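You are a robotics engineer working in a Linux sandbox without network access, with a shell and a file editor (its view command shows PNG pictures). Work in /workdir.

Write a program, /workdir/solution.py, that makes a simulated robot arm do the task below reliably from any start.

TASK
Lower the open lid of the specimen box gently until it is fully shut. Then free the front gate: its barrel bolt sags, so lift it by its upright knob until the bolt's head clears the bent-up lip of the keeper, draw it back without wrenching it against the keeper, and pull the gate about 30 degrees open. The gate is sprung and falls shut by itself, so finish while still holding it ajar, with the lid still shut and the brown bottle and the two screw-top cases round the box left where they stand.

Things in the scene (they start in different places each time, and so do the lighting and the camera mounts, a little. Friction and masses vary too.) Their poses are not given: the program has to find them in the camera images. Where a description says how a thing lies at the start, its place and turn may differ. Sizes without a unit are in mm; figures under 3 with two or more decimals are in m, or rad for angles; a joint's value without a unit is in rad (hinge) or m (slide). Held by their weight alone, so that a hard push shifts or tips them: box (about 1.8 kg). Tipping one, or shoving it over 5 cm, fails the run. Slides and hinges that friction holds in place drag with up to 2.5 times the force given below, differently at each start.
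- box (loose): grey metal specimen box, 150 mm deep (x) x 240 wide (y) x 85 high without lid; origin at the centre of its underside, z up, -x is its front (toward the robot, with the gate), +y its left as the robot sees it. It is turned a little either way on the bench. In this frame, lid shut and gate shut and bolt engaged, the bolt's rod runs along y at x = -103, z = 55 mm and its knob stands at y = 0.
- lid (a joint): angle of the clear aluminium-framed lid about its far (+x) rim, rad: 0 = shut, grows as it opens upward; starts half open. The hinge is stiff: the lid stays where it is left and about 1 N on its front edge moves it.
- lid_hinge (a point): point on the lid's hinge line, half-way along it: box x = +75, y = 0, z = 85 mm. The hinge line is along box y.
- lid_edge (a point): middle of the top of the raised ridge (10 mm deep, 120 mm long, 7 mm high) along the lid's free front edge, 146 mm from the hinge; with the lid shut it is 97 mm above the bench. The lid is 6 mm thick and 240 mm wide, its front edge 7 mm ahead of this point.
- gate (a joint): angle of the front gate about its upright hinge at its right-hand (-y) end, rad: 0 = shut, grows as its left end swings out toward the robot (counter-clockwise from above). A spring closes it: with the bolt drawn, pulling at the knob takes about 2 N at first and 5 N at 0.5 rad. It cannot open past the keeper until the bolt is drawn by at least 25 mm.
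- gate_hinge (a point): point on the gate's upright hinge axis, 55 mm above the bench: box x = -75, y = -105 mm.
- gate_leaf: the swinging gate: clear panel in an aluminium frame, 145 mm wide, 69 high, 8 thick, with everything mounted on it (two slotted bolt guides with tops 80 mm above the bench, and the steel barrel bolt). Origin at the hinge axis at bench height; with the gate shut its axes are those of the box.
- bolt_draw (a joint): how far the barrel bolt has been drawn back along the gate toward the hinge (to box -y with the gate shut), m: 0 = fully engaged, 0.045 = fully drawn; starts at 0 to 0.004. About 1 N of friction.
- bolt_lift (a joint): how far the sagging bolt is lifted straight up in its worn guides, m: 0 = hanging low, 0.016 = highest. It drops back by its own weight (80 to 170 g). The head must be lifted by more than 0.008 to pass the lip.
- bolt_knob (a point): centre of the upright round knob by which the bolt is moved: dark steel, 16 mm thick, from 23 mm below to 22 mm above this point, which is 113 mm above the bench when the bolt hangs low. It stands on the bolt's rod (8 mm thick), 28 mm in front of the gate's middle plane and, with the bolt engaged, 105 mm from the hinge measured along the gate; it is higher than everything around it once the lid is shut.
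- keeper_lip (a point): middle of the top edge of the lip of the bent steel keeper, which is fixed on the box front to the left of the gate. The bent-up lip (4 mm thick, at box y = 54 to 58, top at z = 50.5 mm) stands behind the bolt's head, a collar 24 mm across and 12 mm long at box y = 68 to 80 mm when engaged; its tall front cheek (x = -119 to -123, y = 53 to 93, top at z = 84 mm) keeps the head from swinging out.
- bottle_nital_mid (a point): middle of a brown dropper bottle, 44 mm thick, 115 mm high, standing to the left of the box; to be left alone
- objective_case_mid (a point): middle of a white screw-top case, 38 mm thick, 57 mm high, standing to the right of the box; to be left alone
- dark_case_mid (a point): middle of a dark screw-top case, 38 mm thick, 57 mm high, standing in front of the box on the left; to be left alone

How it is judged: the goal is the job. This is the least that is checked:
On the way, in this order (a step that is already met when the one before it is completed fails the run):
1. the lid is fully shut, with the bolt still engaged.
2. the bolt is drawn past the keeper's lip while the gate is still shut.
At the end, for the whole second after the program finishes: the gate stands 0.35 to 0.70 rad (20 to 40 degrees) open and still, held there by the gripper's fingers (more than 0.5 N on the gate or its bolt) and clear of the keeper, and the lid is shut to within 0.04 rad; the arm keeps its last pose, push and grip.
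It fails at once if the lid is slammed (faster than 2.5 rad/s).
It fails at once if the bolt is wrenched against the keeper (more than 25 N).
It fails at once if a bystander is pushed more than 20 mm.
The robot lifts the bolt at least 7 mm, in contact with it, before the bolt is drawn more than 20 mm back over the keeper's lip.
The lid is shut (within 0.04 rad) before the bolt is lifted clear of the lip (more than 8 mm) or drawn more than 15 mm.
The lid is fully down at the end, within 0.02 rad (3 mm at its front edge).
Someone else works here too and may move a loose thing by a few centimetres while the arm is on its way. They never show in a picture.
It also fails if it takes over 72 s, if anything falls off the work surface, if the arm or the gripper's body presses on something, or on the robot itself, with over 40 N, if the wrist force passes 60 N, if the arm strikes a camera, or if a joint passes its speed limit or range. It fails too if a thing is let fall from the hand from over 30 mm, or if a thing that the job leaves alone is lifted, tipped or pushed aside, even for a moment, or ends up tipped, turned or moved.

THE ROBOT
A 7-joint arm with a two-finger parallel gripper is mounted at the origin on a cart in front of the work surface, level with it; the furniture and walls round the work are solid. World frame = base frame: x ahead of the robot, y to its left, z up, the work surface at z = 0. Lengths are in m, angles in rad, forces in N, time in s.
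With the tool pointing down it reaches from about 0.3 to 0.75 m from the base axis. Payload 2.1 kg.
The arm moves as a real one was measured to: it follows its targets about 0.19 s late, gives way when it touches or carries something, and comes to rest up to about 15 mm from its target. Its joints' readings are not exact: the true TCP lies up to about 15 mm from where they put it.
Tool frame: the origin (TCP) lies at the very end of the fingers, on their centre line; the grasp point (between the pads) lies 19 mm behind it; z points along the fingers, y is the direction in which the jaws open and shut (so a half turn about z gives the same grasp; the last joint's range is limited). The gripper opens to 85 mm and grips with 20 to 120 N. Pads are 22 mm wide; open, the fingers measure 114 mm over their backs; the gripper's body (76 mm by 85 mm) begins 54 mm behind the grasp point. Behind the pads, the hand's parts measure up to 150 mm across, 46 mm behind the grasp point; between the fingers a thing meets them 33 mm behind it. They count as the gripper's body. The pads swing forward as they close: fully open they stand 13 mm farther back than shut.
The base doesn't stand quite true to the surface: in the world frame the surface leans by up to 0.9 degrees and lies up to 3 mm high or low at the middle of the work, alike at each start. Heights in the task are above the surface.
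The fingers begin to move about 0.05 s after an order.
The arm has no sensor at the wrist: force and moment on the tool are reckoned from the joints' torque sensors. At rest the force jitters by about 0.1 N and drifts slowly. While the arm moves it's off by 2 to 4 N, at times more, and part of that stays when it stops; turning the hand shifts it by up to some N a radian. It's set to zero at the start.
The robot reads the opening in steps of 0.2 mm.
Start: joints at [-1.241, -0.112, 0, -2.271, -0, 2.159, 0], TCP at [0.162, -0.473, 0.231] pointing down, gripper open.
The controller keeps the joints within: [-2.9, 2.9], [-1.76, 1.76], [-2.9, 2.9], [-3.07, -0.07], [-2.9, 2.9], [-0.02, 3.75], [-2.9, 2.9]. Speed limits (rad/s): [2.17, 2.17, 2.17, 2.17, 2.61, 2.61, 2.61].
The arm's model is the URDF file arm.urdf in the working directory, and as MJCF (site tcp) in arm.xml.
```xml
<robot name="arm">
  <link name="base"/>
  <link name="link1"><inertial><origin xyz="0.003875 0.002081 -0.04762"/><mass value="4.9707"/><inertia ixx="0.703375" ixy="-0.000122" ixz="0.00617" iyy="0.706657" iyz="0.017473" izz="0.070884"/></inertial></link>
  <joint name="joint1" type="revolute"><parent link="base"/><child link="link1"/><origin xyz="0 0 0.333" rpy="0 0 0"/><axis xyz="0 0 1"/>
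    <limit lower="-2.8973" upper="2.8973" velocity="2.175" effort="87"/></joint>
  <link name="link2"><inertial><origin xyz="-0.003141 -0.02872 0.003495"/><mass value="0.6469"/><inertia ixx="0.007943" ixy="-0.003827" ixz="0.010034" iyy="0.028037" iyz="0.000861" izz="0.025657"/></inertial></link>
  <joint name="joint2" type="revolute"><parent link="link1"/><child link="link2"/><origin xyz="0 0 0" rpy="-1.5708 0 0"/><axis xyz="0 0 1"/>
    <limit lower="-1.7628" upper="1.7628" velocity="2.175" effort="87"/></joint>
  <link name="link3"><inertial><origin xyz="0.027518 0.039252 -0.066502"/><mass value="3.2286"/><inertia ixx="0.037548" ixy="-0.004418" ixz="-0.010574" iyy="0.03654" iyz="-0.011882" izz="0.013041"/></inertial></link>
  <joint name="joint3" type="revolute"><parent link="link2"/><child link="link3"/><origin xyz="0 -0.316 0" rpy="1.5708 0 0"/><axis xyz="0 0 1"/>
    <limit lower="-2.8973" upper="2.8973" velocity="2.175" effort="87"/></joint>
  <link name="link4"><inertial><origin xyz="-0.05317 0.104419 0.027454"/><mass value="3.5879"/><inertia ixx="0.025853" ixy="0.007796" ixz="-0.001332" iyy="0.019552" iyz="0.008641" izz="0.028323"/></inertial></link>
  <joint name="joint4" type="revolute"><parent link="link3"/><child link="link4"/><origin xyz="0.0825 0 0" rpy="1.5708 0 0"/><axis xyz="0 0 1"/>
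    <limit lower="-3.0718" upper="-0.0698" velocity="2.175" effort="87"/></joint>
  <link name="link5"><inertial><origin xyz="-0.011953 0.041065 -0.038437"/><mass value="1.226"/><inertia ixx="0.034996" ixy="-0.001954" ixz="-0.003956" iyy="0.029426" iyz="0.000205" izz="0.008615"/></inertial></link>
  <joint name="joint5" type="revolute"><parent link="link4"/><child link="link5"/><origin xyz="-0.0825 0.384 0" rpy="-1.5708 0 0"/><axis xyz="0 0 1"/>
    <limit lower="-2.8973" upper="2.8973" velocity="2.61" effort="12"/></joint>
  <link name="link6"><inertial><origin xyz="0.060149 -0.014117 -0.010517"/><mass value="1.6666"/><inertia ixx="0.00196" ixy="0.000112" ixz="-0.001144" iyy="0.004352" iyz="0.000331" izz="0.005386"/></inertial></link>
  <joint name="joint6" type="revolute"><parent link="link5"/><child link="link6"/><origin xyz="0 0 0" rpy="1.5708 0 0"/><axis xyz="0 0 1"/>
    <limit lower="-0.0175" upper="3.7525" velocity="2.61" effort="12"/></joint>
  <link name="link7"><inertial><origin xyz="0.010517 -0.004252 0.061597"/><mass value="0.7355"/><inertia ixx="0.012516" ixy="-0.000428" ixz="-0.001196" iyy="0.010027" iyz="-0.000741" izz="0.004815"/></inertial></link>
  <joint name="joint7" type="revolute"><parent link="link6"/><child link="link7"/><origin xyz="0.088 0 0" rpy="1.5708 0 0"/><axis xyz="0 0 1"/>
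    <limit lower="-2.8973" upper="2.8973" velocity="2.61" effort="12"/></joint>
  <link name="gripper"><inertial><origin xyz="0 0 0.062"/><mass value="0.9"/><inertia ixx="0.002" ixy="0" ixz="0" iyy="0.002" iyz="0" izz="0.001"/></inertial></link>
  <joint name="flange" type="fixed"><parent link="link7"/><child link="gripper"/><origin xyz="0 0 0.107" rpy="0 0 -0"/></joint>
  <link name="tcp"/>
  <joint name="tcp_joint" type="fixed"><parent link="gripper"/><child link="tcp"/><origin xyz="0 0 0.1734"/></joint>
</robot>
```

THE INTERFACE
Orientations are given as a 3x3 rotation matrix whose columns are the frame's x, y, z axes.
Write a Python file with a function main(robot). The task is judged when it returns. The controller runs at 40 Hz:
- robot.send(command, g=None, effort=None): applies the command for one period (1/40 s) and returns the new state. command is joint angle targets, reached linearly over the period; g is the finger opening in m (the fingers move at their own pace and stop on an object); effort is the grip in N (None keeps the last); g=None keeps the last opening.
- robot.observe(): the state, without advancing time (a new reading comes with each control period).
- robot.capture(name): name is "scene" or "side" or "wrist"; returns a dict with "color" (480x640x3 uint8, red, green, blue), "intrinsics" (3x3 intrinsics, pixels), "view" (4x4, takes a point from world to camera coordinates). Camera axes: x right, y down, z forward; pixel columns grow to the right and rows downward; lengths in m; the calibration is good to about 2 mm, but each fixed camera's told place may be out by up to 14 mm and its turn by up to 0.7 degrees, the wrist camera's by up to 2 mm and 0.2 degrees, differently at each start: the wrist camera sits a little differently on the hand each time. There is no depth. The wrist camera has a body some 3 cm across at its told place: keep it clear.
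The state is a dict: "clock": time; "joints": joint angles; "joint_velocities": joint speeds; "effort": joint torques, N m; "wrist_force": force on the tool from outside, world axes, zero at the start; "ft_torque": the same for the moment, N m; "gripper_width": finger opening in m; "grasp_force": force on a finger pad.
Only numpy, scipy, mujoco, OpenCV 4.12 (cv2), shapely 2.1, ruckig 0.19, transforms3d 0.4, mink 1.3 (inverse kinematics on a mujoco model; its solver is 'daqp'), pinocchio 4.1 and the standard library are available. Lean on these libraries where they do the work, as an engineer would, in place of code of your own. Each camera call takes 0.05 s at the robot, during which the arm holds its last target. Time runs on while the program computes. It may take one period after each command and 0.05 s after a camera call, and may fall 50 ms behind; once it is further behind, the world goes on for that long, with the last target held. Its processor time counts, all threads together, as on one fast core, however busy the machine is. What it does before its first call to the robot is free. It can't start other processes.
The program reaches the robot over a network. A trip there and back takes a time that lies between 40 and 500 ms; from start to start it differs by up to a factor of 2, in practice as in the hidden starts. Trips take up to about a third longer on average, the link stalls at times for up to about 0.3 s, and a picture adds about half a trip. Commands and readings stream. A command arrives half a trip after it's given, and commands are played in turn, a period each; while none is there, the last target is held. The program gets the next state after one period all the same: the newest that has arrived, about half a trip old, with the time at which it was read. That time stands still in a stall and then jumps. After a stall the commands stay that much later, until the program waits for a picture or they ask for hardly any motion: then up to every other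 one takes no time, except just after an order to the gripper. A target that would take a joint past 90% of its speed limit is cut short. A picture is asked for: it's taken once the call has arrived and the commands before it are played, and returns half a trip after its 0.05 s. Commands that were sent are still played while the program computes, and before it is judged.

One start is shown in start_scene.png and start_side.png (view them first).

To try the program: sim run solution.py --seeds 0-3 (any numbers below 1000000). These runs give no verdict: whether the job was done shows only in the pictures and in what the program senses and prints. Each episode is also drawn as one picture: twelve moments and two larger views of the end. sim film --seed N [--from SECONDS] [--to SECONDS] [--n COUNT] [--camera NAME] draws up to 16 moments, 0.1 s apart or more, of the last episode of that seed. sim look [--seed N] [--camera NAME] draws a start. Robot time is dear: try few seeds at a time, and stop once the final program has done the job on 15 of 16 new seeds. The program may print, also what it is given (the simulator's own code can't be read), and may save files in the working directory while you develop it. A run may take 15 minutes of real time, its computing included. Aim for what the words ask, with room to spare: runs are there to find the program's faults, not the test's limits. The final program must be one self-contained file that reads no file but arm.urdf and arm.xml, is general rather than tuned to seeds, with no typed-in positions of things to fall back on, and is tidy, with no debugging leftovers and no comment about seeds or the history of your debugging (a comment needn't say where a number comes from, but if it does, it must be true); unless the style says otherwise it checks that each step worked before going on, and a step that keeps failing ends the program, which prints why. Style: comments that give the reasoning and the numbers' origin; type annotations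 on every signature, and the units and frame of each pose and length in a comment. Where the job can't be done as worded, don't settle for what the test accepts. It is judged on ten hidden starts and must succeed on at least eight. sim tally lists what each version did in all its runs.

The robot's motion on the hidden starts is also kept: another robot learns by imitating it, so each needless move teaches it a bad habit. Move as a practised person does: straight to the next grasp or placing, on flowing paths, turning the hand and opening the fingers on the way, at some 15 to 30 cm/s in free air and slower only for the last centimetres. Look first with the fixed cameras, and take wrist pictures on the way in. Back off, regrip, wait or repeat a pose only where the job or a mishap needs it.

View /workdir/start_scene.png

View /workdir/start_side.png

```bash
cd /workdir; ls -la; cat arm.xml; sim --help; nproc; python -V
```

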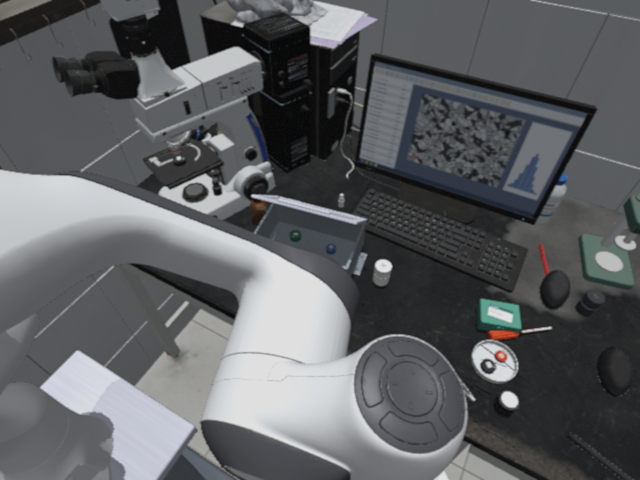

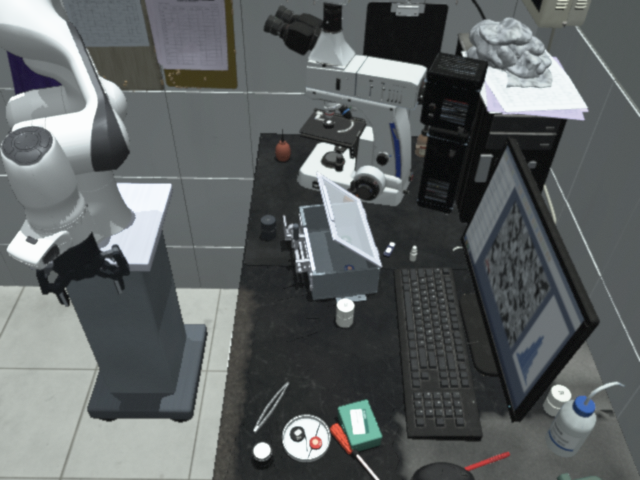

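```text
total 816
drwxr-xr-x  3 agent agent   4096 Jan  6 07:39 .
drwxr-xr-x 23 root  root    4096 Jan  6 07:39 ..
-rw-r--r--  1 agent agent   3563 Jan  1  1970 arm.urdf
-rw-r--r--  1 agent agent   2532 Jan  1  1970 arm.xml
drwxr-xr-x  2 agent agent   4096 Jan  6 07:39 pics
-rw-r--r--  1 agent agent 401546 Jan  1  1970 start_scene.png
-rw-r--r--  1 agent agent 406748 Jan  1  1970 start_side.png
<mujoco model="arm">
  <compiler angle="radian" eulerseq="XYZ"/>
  <worldbody>
    <body name="link1" pos="0 0 0.333" euler="0 0 0">
      <joint name="joint1" axis="0 0 1" range="-2.8973 2.8973" armature="0.17"/>
      <inertial pos="0.003875 0.002081 -0.04762" mass="4.9707" fullinertia="0.703375 0.706657 0.070884 -0.000122 0.00617 0.017473"/>
      <body name="link2" pos="0 0 0" euler="-1.5708 0 0">
        <joint name="joint2" axis="0 0 1" range="-1.7628 1.7628" armature="0.142"/>
        <inertial pos="-0.003141 -0.02872 0.003495" mass="0.6469" fullinertia="0.007943 0.028037 0.025657 -0.003827 0.010034 0.000861"/>
        <body name="link3" pos="0 -0.316 0" euler="1.5708 0 0">
          <joint name="joint3" axis="0 0 1" range="-2.8973 2.8973" armature="0.112"/>
          <inertial pos="0.027518 0.039252 -0.066502" mass="3.2286" fullinertia="0.037548 0.03654 0.013041 -0.004418 -0.010574 -0.011882"/>
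          <body name="link4" pos="0.0825 0 0" euler="1.5708 0 0">
            <joint name="joint4" axis="0 0 1" range="-3.0718 -0.0698" armature="0.115"/>
            <inertial pos="-0.05317 0.104419 0.027454" mass="3.5879" fullinertia="0.025853 0.019552 0.028323 0.007796 -0.001332 0.008641"/>
            <body name="link5" pos="-0.0825 0.384 0" euler="-1.5708 0 0">
              <joint name="joint5" axis="0 0 1" range="-2.8973 2.8973" armature="0.0456"/>
              <inertial pos="-0.011953 0.041065 -0.038437" mass="1.226" fullinertia="0.034996 0.029426 0.008615 -0.001954 -0.003956 0.000205"/>
              <body name="link6" pos="0 0 0" euler="1.5708 0 0">
                <joint name="joint6" axis="0 0 1" range="-0.0175 3.7525" armature="0.0421"/>
                <inertial pos="0.060149 -0.014117 -0.010517" mass="1.6666" fullinertia="0.00196 0.004352 0.005386 0.000112 -0.001144 0.000331"/>
                <body name="link7" pos="0.088 0 0" euler="1.5708 0 0">
                  <joint name="joint7" axis="0 0 1" range="-2.8973 2.8973" armature="0.0293"/>
                  <inertial pos="0.010517 -0.004252 0.061597" mass="0.7355" fullinertia="0.012516 0.010027 0.004815 -0.000428 -0.001196 -0.000741"/>
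                  <body name="gripper" pos="0 0 0.107" euler="0 0 -0">
                    <inertial pos="0 0 0.062" mass="0.9" diaginertia="0.002 0.002 0.001"/>
                    <site name="tcp" pos="0 0 0.1734"/>
                  </body>
                </body>
              </body>
            </body>
          </body>
        </body>
      </body>
    </body>
  </worldbody>
</mujoco>usage: sim [-h] {run,look,film,tally} ...

positional arguments:
  {run,look,film,tally}

options:
  -h, --help            show this help message and exit
4
Python 3.13.15
```

```bash
cd /workdir; sim run --help; sim look --help; sim film --help; sim tally --help; ls pics; for s in 0 1 2 3; do sim look --seed $s; done; ls pics; pip list 2>/dev/null
```

```text
usage: sim run [-h] [--seeds SEEDS] [--film] program

positional arguments:
  program

options:
  -h, --help     show this help message and exit
  --seeds SEEDS
  --film
usage: sim look [-h] [--seed SEED] [--camera CAMERA]

options:
  -h, --help       show this help message and exit
  --seed SEED
  --camera CAMERA
usage: sim film [-h] [--seed SEED] [--from START] [--to STOP] [--n N]
                [--camera CAMERA]

options:
  -h, --help       show this help message and exit
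  --seed SEED
  --from START
  --to STOP
  --n N
  --camera CAMERA
usage: sim tally [-h] [program]

positional arguments:
  program

options:
  -h, --help  show this help message and exit
picture: /workdir/pics/look_1.png
picture: /workdir/pics/look_2.png
picture: /workdir/pics/look_3.png
picture: /workdir/pics/look_4.png
look_1.png
look_2.png
look_3.png
look_4.png
```

View /workdir/pics/look_1.png

View /workdir/pics/look_2.png

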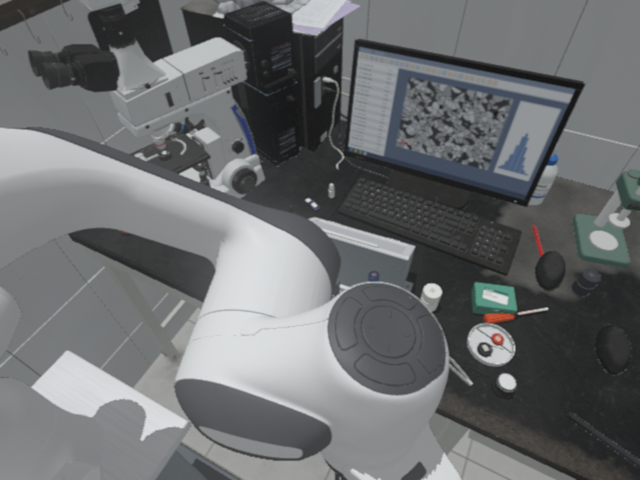

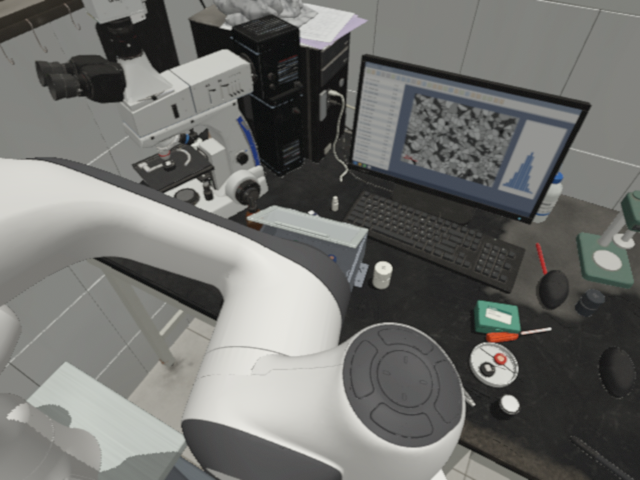

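```bash
cd /workdir; for s in 0 1 2 3 4 5 6 7 8 9 10 11; do sim look --seed $s --camera side; done; sim look --seed 0 --camera wrist
python -c "
import cv2,numpy as np
ims=[cv2.imread(f'pics/look_{i}.png') for i in range(5,17)]
print(ims[0].shape)
c=[cv2.resize(i[130:400,200:470],None,fx=1.6,fy=1.6,interpolation=cv2.INTER_CUBIC) for i in ims]
cv2.imwrite('m.png',np.vstack([np.hstack(c[k*4:k*4+4]) for k in range(3)]))
"
```

View /workdir/m.png

View /workdir/pics/look_17.png

```text
picture: /workdir/pics/look_5.png
picture: /workdir/pics/look_6.png
picture: /workdir/pics/look_7.png
picture: /workdir/pics/look_8.png
picture: /workdir/pics/look_9.png
picture: /workdir/pics/look_10.png
picture: /workdir/pics/look_11.png
picture: /workdir/pics/look_12.png
picture: /workdir/pics/look_13.png
picture: /workdir/pics/look_14.png
picture: /workdir/pics/look_15.png
picture: /workdir/pics/look_16.png
picture: /workdir/pics/look_17.png
(480, 640, 3)
```

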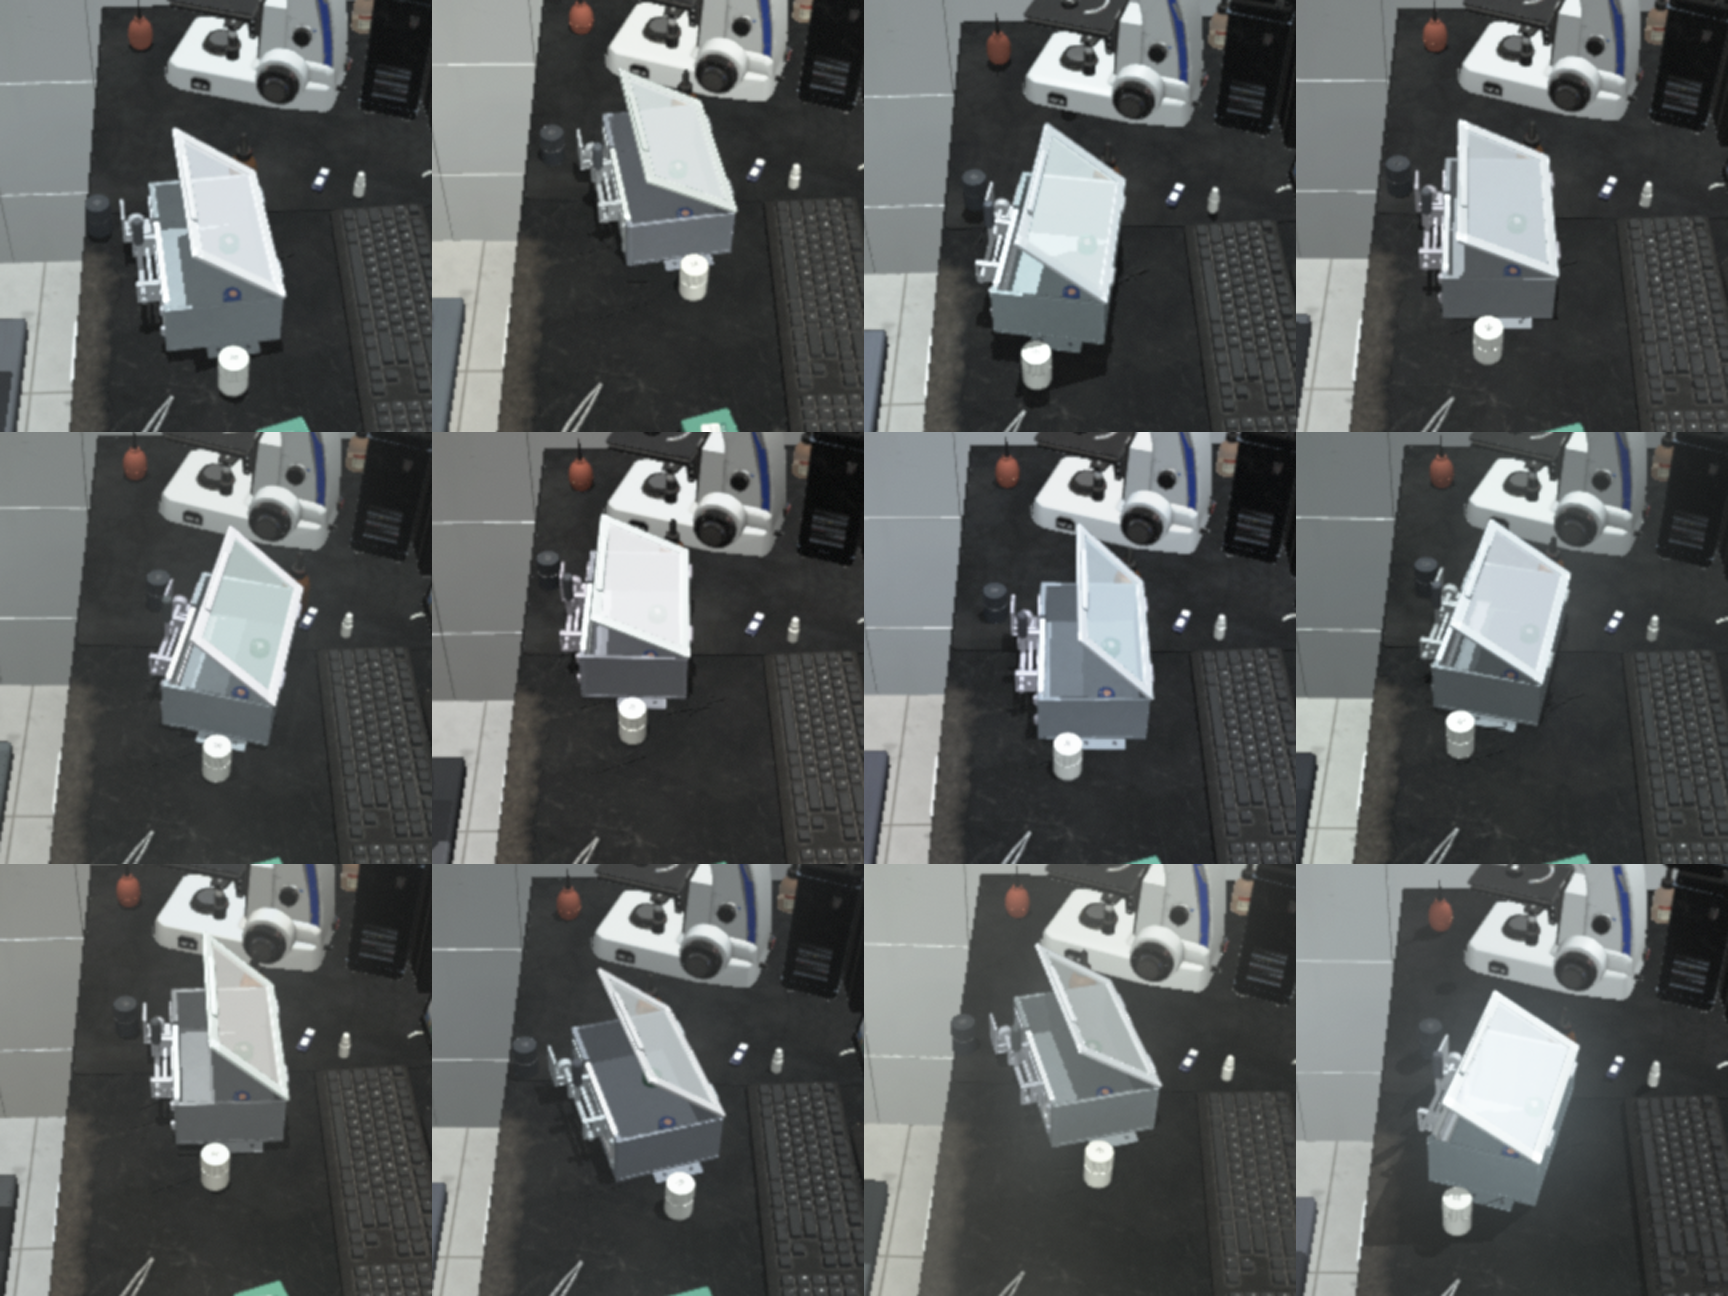

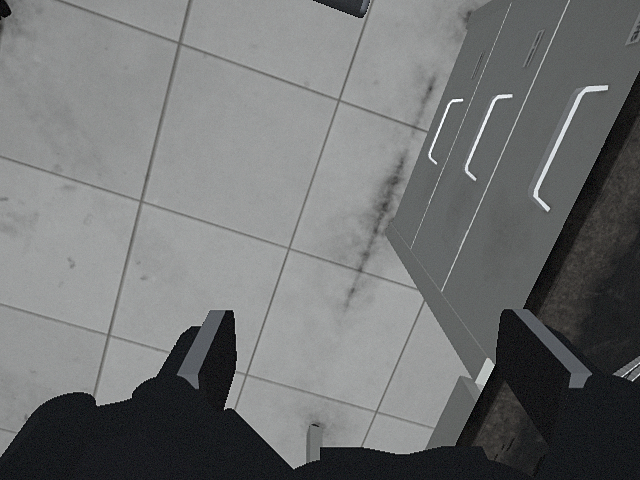

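```bash
cd /workdir; mkdir -p dev data; cat > dev/grab.py <<'E'
import numpy as np, pickle, time, os
def main(robot):
    s=robot.observe(); print(s)
    d={}
    for n in ['side','scene','wrist']:
        d[n]=robot.capture(n); print(n, robot.observe()['clock'])
    d['s']=robot.observe()
    k=len(os.listdir('data'))
    pickle.dump(d,open(f'data/start_{time.time():.3f}.pkl','wb'))
    np.set_printoptions(precision=4,suppress=True)
    for n in ['side','scene','wrist']:
        print(n,d[n]['intrinsics'],np.linalg.inv(d[n]['view']),sep='\n')
    print(d['s'])
E
time sim run dev/grab.py --seeds 0-1; ls data
```

```text
seed 0: ran (2.18 s)
  peaks (forces smoothed over 0.04 s; joint_speed as a share of its limit): {'wrist_N': 0.05, 'joint_speed': 0.0}
  printed:
    {'clock': 0.0, 'joints': array([-1.24100942e+00, -1.12031158e-01,  1.74229433e-04, -2.27016948e+00,
           -2.14792963e-07,  2.15926554e+00,  1.82071464e-05]), 'joint_velocities': array([-7.51093373e-04,  1.17041494e-04, -6.48714655e-04, -2.06073114e-04,
            2.74518482e-04,  9.57191844e-04,  6.17672174e-05]), 'effort': array([-1.66743501e-01, -2.63016824e+01, -2.74405441e-01,  2.21275697e+01,
            5.73700961e-01,  2.36781487e+00, -1.68181645e-02]), 'wrist_force': array([0., 0., 0.]), 'ft_torque': array([-0.00195474, -0.0012644 , -0.00294024]), 'grasp_force': 0.0, 'gripper_width': 0.08541}
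    side 0.2167
    scene 0.5083
    wrist 0.8083
    side
    [[590.9885   0.     318.5769]
     [  0.     590.9885 241.4201]
     [  0.       0.       1.    ]]
    [[ 0.9995 -0.0286  0.0097  0.5216]
     [-0.0266 -0.6838  0.7291 -1.1836]
     [-0.0142 -0.7291 -0.6843  1.0318]
     [ 0.      0.      0.      1.    ]]
    scene
    [[416.6968   0.     319.203 ]
     [  0.     416.6968 245.4838]
     [  0.       0.       1.    ]]
    [[ 0.4508 -0.6876  0.5692  0.0371]
     [-0.8924 -0.3345  0.3028 -0.5023]
     [-0.0178 -0.6445 -0.7644  0.8003]
     [ 0.      0.      0.      1.    ]]
    wrist
    [[443.9008   0.     319.4496]
     [  0.     443.9008 230.6247]
     [  0.       0.       1.    ]]
    [[ 0.9458  0.3113  0.0923  0.125 ]
     [ 0.3247 -0.9064 -0.27   -0.4088]
     [-0.0004  0.2854 -0.9584  0.3751]
     [ 0.      0.      0.      1.    ]]
    {'clock': 0.8083, 'joints': array([-1.241 , -0.112 ,  0.0002, -2.2702,  0.    ,  2.1593,  0.    ]), 'joint_velocities': array([ 0.0005,  0.0002, -0.0002, -0.0006, -0.0008, -0.0004,  0.    ]), 'effort': array([ -0.1094, -26.2739,  -0.2305,  22.0464,   0.5782,   2.3192,
            -0.0269]), 'wrist_force': array([ 0.0447, -0.2744,  0.0314]), 'ft_torque': array([-0.0369, -0.0031, -0.0054]), 'grasp_force': 0.0, 'gripper_width': 0.08541}
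seed 1: ran (2.46 s)
  peaks (forces smoothed over 0.04 s; joint_speed as a share of its limit): {'wrist_N': 0.05, 'joint_speed': 0.0}
  printed:
    {'clock': 0.0, 'joints': array([-1.24099773e+00, -1.12020442e-01,  1.57923190e-04, -2.27018112e+00,
            3.08819731e-06,  2.15929647e+00, -4.90395273e-06]), 'joint_velocities': array([-0.0006445 ,  0.00038776,  0.00074206,  0.00042455,  0.00036602,
            0.00040387,  0.00027061]), 'effort': array([-1.65911923e-01, -2.62954946e+01, -2.71430774e-01,  2.21349355e+01,
            5.79212911e-01,  2.37019139e+00, -1.69150477e-02]), 'wrist_force': array([0., 0., 0.]), 'ft_torque': array([ 0.00290145, -0.00663839,  0.00196404]), 'grasp_force': 0.0, 'gripper_width': 0.08541}
    side 0.275
    scene 0.6583
    wrist 1.05
    side
    [[590.9885   0.     318.5769]
     [  0.     590.9885 241.4201]
     [  0.       0.       1.    ]]
    [[ 1.     -0.0056  0.0021  0.5392]
     [-0.0054 -0.7087  0.7055 -1.1793]
     [-0.0025 -0.7055 -0.7087  1.0561]
     [ 0.      0.      0.      1.    ]]
    scene
    [[416.6968   0.     319.203 ]
     [  0.     416.6968 245.4838]
     [  0.       0.       1.    ]]
    [[ 0.4707 -0.6617  0.5836  0.0568]
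     [-0.8823 -0.3567  0.3072 -0.4816]
     [ 0.0049 -0.6595 -0.7517  0.7953]
     [ 0.      0.      0.      1.    ]]
    wrist
    [[443.9008   0.     319.4496]
     [  0.     443.9008 230.6247]
     [  0.       0.       1.    ]]
    [[ 0.9458  0.3113  0.0923  0.125 ]
     [ 0.3247 -0.9064 -0.27   -0.4088]
     [-0.0004  0.2854 -0.9584  0.3751]
     [ 0.      0.      0.      1.    ]]
    {'clock': 1.05, 'joints': array([-1.241 , -0.112 ,  0.0002, -2.2702, -0.    ,  2.1593, -0.    ]), 'joint_velocities': array([-0.0004,  0.0003, -0.0007, -0.0001, -0.0003, -0.0003, -0.0001]), 'effort': array([ -0.1234, -26.2865,  -0.2523,  22.1463,   0.5777,   2.3822,
            -0.0215]), 'wrist_force': array([-0.0662,  0.0465, -0.0048]), 'ft_torque': array([-0.0027,  0.0065, -0.0079]), 'grasp_force': 0.0, 'gripper_width': 0.08541}
2 run
start_1799221228.714.pkl
start_1799221228.924.pkl

real	0m3.290s
user	0m0.018s
sys	0m0.007s
```

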